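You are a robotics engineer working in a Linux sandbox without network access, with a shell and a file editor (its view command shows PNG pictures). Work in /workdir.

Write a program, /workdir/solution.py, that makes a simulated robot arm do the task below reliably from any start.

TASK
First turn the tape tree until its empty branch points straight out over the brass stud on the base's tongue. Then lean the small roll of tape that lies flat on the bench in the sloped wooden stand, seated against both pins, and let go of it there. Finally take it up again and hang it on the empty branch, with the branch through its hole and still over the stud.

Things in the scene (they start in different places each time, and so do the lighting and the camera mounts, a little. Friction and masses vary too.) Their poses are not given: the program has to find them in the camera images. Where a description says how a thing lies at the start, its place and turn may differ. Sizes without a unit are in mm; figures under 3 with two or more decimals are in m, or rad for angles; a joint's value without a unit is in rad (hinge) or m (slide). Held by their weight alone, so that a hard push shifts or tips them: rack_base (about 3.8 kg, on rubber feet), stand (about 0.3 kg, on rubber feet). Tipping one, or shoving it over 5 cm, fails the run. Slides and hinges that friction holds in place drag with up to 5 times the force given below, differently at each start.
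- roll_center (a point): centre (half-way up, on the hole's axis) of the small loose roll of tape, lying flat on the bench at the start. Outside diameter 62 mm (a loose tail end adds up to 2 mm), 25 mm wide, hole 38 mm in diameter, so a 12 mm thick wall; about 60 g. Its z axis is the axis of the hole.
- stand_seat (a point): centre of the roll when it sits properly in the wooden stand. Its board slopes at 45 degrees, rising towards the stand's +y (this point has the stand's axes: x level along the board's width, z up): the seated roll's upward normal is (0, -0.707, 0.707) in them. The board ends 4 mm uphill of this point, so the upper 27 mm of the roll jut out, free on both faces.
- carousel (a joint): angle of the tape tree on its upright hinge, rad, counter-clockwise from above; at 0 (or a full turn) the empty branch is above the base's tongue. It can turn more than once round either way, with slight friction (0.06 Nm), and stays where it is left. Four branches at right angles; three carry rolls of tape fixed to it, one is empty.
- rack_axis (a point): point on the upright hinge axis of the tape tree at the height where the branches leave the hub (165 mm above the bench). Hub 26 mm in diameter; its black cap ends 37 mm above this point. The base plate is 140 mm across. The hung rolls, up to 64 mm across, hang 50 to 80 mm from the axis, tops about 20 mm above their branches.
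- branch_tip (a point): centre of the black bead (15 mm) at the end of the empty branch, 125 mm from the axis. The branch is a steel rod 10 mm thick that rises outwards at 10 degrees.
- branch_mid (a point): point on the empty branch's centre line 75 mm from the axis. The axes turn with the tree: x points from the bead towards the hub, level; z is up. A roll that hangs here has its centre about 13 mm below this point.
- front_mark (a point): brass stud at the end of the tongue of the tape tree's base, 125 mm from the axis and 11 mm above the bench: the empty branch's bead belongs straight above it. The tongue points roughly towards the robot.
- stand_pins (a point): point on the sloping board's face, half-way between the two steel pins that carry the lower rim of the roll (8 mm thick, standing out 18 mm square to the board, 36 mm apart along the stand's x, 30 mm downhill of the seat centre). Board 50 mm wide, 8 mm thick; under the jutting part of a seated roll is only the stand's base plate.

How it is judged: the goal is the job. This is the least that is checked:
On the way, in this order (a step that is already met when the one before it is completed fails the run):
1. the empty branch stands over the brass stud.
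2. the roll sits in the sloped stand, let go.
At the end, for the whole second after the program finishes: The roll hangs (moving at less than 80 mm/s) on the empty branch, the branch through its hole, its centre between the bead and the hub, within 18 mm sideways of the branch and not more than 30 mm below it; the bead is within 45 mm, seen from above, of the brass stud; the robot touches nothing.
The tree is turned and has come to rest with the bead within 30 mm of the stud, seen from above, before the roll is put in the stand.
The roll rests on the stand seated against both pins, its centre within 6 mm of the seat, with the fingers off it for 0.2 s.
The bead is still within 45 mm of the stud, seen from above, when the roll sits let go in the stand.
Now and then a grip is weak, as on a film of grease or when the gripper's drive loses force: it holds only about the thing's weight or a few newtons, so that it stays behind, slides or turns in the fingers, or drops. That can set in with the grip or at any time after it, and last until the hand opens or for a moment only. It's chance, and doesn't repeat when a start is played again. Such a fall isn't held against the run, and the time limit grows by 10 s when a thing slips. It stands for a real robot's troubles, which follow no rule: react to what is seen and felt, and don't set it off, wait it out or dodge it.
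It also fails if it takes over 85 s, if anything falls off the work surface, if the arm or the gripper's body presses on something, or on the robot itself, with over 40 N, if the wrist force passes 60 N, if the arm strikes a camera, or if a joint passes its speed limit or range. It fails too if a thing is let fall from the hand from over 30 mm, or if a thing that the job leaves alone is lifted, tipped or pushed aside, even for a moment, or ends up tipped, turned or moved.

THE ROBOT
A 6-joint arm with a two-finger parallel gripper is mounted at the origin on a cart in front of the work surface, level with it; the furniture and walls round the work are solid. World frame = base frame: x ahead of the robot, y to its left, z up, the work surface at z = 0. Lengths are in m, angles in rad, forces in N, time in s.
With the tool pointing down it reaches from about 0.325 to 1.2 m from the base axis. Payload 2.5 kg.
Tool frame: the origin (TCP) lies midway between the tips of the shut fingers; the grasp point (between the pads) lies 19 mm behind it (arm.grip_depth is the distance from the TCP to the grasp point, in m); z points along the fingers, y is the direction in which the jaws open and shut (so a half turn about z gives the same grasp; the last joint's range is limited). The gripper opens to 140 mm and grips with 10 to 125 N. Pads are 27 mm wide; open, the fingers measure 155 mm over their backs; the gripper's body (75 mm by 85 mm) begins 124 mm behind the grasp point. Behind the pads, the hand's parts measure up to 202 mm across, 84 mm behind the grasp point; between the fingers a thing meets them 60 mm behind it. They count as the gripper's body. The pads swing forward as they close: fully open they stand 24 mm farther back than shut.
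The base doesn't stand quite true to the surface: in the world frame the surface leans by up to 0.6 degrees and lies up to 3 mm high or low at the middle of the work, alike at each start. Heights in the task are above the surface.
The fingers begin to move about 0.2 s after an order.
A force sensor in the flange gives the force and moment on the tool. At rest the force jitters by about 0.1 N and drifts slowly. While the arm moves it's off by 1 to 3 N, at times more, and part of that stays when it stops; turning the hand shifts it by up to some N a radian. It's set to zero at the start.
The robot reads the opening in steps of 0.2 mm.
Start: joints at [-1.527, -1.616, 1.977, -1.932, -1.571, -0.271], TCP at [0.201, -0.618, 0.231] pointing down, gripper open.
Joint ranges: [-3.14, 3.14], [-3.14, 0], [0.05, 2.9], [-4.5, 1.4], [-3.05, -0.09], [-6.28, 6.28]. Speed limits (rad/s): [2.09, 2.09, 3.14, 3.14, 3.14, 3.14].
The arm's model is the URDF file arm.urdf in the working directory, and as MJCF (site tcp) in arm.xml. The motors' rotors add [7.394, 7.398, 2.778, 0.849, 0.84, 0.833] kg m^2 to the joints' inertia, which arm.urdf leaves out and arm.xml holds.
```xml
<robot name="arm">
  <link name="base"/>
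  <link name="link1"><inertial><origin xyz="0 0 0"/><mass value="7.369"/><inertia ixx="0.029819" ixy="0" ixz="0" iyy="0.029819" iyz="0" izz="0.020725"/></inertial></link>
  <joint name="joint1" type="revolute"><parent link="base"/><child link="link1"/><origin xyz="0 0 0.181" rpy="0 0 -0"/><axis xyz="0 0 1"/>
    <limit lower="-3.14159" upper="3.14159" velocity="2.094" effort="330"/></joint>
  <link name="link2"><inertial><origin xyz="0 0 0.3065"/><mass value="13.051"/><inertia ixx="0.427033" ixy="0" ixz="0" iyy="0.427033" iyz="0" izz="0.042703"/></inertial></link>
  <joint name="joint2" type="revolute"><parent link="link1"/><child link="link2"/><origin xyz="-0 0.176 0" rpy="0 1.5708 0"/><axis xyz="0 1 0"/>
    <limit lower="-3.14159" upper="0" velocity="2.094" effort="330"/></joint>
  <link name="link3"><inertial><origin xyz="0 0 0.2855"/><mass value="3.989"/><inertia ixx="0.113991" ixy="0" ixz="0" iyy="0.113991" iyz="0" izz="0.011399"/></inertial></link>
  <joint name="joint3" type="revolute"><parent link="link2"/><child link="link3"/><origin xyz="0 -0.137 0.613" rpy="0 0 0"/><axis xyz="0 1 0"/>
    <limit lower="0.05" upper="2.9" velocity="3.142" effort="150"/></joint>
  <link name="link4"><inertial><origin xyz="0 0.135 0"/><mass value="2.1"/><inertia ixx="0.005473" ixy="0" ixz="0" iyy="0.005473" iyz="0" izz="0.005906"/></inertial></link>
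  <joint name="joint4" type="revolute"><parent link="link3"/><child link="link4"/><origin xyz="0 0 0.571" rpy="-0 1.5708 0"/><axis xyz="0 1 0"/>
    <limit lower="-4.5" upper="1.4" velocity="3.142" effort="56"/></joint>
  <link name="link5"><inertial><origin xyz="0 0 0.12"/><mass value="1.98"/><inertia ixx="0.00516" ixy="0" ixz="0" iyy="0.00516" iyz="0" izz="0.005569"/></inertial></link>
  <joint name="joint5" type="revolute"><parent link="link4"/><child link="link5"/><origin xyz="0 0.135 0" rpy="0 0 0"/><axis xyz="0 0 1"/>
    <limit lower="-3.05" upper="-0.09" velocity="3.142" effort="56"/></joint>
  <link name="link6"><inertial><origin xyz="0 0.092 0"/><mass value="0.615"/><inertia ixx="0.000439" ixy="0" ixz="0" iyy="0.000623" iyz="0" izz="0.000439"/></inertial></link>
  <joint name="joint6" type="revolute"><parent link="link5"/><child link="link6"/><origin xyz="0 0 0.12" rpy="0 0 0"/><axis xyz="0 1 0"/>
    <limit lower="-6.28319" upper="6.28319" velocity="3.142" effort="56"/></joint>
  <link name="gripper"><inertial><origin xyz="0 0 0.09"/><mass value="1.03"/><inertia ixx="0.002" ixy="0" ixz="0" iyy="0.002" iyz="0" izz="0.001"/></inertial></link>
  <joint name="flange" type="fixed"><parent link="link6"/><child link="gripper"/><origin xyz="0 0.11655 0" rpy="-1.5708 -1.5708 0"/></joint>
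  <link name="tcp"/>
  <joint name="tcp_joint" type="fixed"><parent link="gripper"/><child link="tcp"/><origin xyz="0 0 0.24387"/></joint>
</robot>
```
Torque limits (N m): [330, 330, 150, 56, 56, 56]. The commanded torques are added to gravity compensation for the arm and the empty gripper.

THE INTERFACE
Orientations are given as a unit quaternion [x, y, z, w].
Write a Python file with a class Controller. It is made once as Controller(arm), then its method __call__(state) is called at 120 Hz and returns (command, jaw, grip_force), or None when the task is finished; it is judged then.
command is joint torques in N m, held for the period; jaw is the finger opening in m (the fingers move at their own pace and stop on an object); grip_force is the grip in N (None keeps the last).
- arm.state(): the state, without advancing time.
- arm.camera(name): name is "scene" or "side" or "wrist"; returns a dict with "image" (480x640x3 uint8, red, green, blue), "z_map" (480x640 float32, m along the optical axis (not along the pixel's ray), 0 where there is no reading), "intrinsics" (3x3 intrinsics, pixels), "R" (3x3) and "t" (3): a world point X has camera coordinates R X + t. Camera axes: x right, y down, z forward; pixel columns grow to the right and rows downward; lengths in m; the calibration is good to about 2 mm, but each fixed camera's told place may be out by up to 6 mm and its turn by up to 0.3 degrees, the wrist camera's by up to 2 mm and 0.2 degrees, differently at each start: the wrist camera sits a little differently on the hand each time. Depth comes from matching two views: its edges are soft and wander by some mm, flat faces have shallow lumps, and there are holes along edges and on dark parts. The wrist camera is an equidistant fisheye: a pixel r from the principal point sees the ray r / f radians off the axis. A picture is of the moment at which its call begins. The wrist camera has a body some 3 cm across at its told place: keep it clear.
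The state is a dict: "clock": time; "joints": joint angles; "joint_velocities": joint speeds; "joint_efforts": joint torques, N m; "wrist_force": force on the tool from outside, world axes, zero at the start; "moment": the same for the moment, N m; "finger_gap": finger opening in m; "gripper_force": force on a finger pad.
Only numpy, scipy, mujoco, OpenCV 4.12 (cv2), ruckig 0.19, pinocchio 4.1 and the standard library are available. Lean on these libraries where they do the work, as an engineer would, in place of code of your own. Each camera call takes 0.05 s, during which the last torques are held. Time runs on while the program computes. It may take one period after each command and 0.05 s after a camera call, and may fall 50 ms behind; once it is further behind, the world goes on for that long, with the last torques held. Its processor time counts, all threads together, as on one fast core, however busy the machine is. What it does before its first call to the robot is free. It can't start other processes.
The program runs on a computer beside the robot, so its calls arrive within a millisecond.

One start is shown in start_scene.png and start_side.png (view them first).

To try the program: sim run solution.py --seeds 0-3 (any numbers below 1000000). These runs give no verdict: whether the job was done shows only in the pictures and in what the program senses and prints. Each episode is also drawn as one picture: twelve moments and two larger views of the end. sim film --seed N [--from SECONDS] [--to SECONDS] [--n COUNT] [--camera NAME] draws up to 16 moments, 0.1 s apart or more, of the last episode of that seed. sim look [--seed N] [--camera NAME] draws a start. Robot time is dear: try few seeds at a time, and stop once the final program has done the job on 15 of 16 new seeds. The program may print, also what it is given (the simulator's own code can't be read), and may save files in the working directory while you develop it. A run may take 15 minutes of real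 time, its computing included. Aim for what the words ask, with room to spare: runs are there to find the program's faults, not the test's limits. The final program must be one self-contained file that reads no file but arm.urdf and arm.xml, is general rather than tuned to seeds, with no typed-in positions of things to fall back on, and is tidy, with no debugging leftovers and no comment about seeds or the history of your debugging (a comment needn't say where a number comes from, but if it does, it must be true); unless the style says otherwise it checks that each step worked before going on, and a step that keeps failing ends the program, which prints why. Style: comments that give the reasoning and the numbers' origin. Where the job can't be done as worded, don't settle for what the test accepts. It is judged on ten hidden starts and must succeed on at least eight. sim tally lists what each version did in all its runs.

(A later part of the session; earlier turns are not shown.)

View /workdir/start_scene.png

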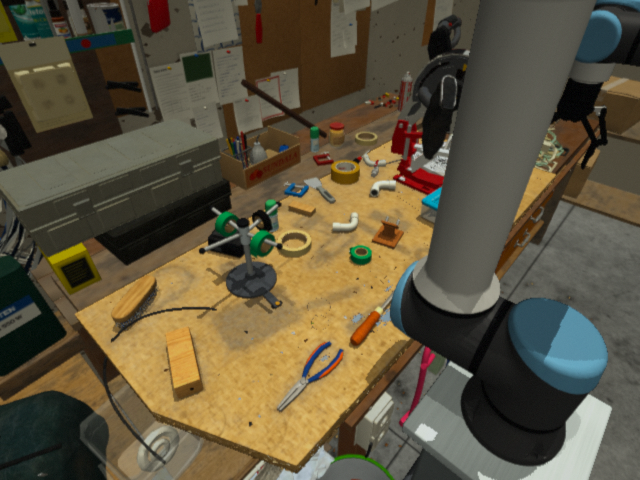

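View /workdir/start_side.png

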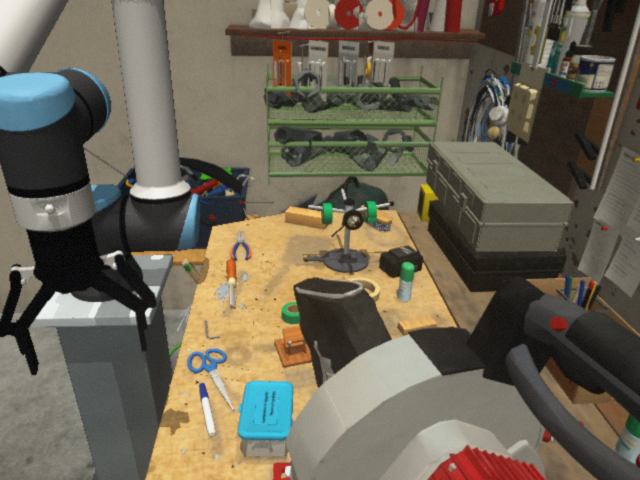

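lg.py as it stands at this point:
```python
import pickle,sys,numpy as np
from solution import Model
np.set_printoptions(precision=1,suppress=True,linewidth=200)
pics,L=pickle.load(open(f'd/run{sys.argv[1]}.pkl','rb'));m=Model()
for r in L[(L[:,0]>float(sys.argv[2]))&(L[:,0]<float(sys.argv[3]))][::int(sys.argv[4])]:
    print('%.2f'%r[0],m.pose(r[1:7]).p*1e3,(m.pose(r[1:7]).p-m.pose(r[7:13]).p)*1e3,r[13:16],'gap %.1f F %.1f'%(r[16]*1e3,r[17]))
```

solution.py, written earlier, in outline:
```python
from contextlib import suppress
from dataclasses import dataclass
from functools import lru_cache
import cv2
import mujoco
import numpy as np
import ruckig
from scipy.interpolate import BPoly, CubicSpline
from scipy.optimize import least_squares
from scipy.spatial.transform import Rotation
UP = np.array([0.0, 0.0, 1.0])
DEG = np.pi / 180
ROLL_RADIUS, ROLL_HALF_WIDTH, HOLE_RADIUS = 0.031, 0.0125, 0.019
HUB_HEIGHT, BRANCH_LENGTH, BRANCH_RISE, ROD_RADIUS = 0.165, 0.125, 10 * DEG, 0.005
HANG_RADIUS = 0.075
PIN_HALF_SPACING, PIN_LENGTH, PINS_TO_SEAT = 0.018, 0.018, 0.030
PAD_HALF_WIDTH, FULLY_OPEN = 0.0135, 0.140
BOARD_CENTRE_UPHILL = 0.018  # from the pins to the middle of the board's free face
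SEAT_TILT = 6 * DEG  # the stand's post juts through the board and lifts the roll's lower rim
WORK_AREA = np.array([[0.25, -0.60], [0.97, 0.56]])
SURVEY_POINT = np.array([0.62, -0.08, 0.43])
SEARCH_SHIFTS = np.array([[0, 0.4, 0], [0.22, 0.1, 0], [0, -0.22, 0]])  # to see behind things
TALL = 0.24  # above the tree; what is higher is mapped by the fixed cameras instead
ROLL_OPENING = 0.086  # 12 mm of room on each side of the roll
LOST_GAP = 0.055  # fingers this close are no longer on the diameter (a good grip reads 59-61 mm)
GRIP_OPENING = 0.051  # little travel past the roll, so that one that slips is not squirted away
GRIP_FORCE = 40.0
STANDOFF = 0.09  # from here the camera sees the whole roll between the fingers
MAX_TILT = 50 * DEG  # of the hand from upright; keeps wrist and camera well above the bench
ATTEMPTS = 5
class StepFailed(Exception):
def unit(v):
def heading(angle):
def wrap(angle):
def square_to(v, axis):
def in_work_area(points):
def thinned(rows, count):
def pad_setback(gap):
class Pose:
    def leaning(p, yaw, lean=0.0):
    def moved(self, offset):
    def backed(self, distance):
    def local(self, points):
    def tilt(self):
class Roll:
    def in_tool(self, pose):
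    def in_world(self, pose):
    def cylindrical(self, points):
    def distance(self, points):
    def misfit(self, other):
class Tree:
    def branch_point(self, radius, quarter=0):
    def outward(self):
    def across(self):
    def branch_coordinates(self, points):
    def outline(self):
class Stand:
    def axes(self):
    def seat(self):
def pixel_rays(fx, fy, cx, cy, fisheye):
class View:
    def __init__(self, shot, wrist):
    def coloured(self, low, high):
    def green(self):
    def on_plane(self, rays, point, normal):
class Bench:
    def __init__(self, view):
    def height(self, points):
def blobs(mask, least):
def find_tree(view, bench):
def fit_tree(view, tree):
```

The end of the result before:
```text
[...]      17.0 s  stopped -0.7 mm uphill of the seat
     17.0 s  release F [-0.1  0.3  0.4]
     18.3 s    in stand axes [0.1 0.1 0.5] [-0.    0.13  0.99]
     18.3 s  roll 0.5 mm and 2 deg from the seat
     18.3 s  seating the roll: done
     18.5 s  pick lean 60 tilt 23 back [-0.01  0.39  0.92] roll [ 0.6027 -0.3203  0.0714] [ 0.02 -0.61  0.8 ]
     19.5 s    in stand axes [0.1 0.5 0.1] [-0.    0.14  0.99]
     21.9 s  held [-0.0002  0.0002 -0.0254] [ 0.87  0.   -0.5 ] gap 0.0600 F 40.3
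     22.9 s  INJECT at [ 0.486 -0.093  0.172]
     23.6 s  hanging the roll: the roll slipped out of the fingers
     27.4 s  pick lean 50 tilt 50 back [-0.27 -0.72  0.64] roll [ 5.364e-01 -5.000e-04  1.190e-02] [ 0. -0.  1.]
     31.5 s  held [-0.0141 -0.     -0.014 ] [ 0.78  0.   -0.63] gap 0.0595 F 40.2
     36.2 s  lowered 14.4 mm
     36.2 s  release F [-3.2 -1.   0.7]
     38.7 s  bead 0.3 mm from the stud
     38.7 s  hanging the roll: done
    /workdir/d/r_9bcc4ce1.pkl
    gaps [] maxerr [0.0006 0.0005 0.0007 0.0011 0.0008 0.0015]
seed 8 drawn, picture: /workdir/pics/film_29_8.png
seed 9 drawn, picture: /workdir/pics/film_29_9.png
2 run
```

```bash
cd /workdir; python3 lg.py 8 21.6 23 8; python3 - <<'E'
from solution import *
import pickle
for s in range(4):
  pics,L=pickle.load(open(f'd/run{s}.pkl','rb'));v=View(pics[2],True);b=Bench(v)
  p=v.points[v.green()&v.solid];h=b.height(p)
  print('can',np.percentile(h[(p[:,0]>.76)&(p[:,1]<0)&(p[:,0]<.9)&(p[:,1]>-.25)],[1,50,95,100]).round(3),'tree',np.percentile(h[(h>.06)&(p[:,0]<.74)&(p[:,1]>0)],[0,1,50]).round(3))
E
sim film --seed 9 --from 22.6 --to 37 --n 16
```

```text
21.61 [ 536.5 -320.8   46.8] [ 0.  -0.   0.1] [-1.4  1.7  0.4] gap 86.0 F 0.0
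21.68 [ 536.5 -320.9   46.6] [ 0.1 -0.   0.1] [-1.4  2.1  1.3] gap 86.0 F 0.0
21.74 [ 536.5 -320.9   46.5] [ 0. -0. -0.] [-1.   2.3  1.4] gap 86.0 F 0.0
21.81 [ 536.5 -320.9   46.5] [-0. -0. -0.] [-0.8  2.1  1.5] gap 86.0 F 0.0
21.88 [ 536.5 -320.9   46.5] [ 0. -0. -0.] [-1.4  2.1  1.2] gap 83.6 F 0.0
21.94 [ 536.5 -320.9   46.5] [ 0. -0.  0.] [-1.5  1.7  1.4] gap 67.8 F 0.0
22.01 [ 536.6 -320.9   46.7] [ 0.2 -0.1  0.1] [-0.8  3.2  3.4] gap 60.0 F 39.8
22.07 [ 536.6 -320.9   46.7] [ 0.2 -0.1  0.1] [-1.2  3.1  3.7] gap 60.0 F 39.9
22.14 [ 536.6 -320.9   46.7] [ 0.1 -0.1  0.1] [-1.1  3.3  3.8] gap 60.0 F 39.9
22.21 [ 536.5 -320.5   47.2] [-0.   0.  -0.1] [-1.2  0.9 -0.9] gap 60.0 F 39.8
22.27 [ 536.4 -319.3   49.9] [-0.1  0.1 -0.1] [-0.8  2.3  0.1] gap 61.4 F 5.4
22.34 [ 536.4 -318.1   52.8] [-0.1  0.  -0.1] [-0.9  0.2  0.3] gap 59.5 F 46.5
22.41 [ 536.4 -317.7   53.8] [-0.1  0.  -0.1] [-0.7  2.3 -0.1] gap 59.5 F 45.6
22.48 [ 536.5 -317.7   53.8] [-0.1  0.  -0.1] [-0.6  2.2 -0.4] gap 59.5 F 45.6
22.54 [ 536.5 -317.7   53.8] [-0.   0.1 -0.1] [-0.6  1.9 -0.7] gap 59.5 F 45.6
22.66 [ 536.5 -317.7   53.8] [-0.   0.1  0. ] [-0.4  2.3  0.5] gap 59.5 F 45.6
22.73 [ 536.5 -318.3   52.7] [-0. -0. -0.] [-1.4  1.3  1.5] gap 59.5 F 45.7
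22.79 [ 536.6 -319.1   51.9] [ 0.1 -0.4  0.3] [-1.  -1.1  2.7] gap 59.5 F 45.8
22.86 [ 536.7 -319.1   51.9] [ 0.1 -0.4  0.4] [-0.7 -0.1  3. ] gap 59.5 F 45.7
22.93 [ 536.7 -319.1   51.9] [ 0.1 -0.4  0.3] [-1.2 -0.5  3.7] gap 59.5 F 45.7
22.99 [ 536.7 -319.    51.9] [ 0.1 -0.3  0.3] [-0.8 -0.1  3.9] gap 59.5 F 45.8
can [0.068 0.102 0.107 0.108] tree [0.143 0.153 0.19 ]
can [0.071 0.101 0.106 0.108] tree [0.144 0.153 0.19 ]
can [0.065 0.102 0.107 0.108] tree [0.135 0.149 0.189]
can [0.069 0.103 0.106 0.108] tree [0.135 0.147 0.19 ]
picture: /workdir/pics/part_0_9.png
```

View /workdir/pics/part_0_9.png

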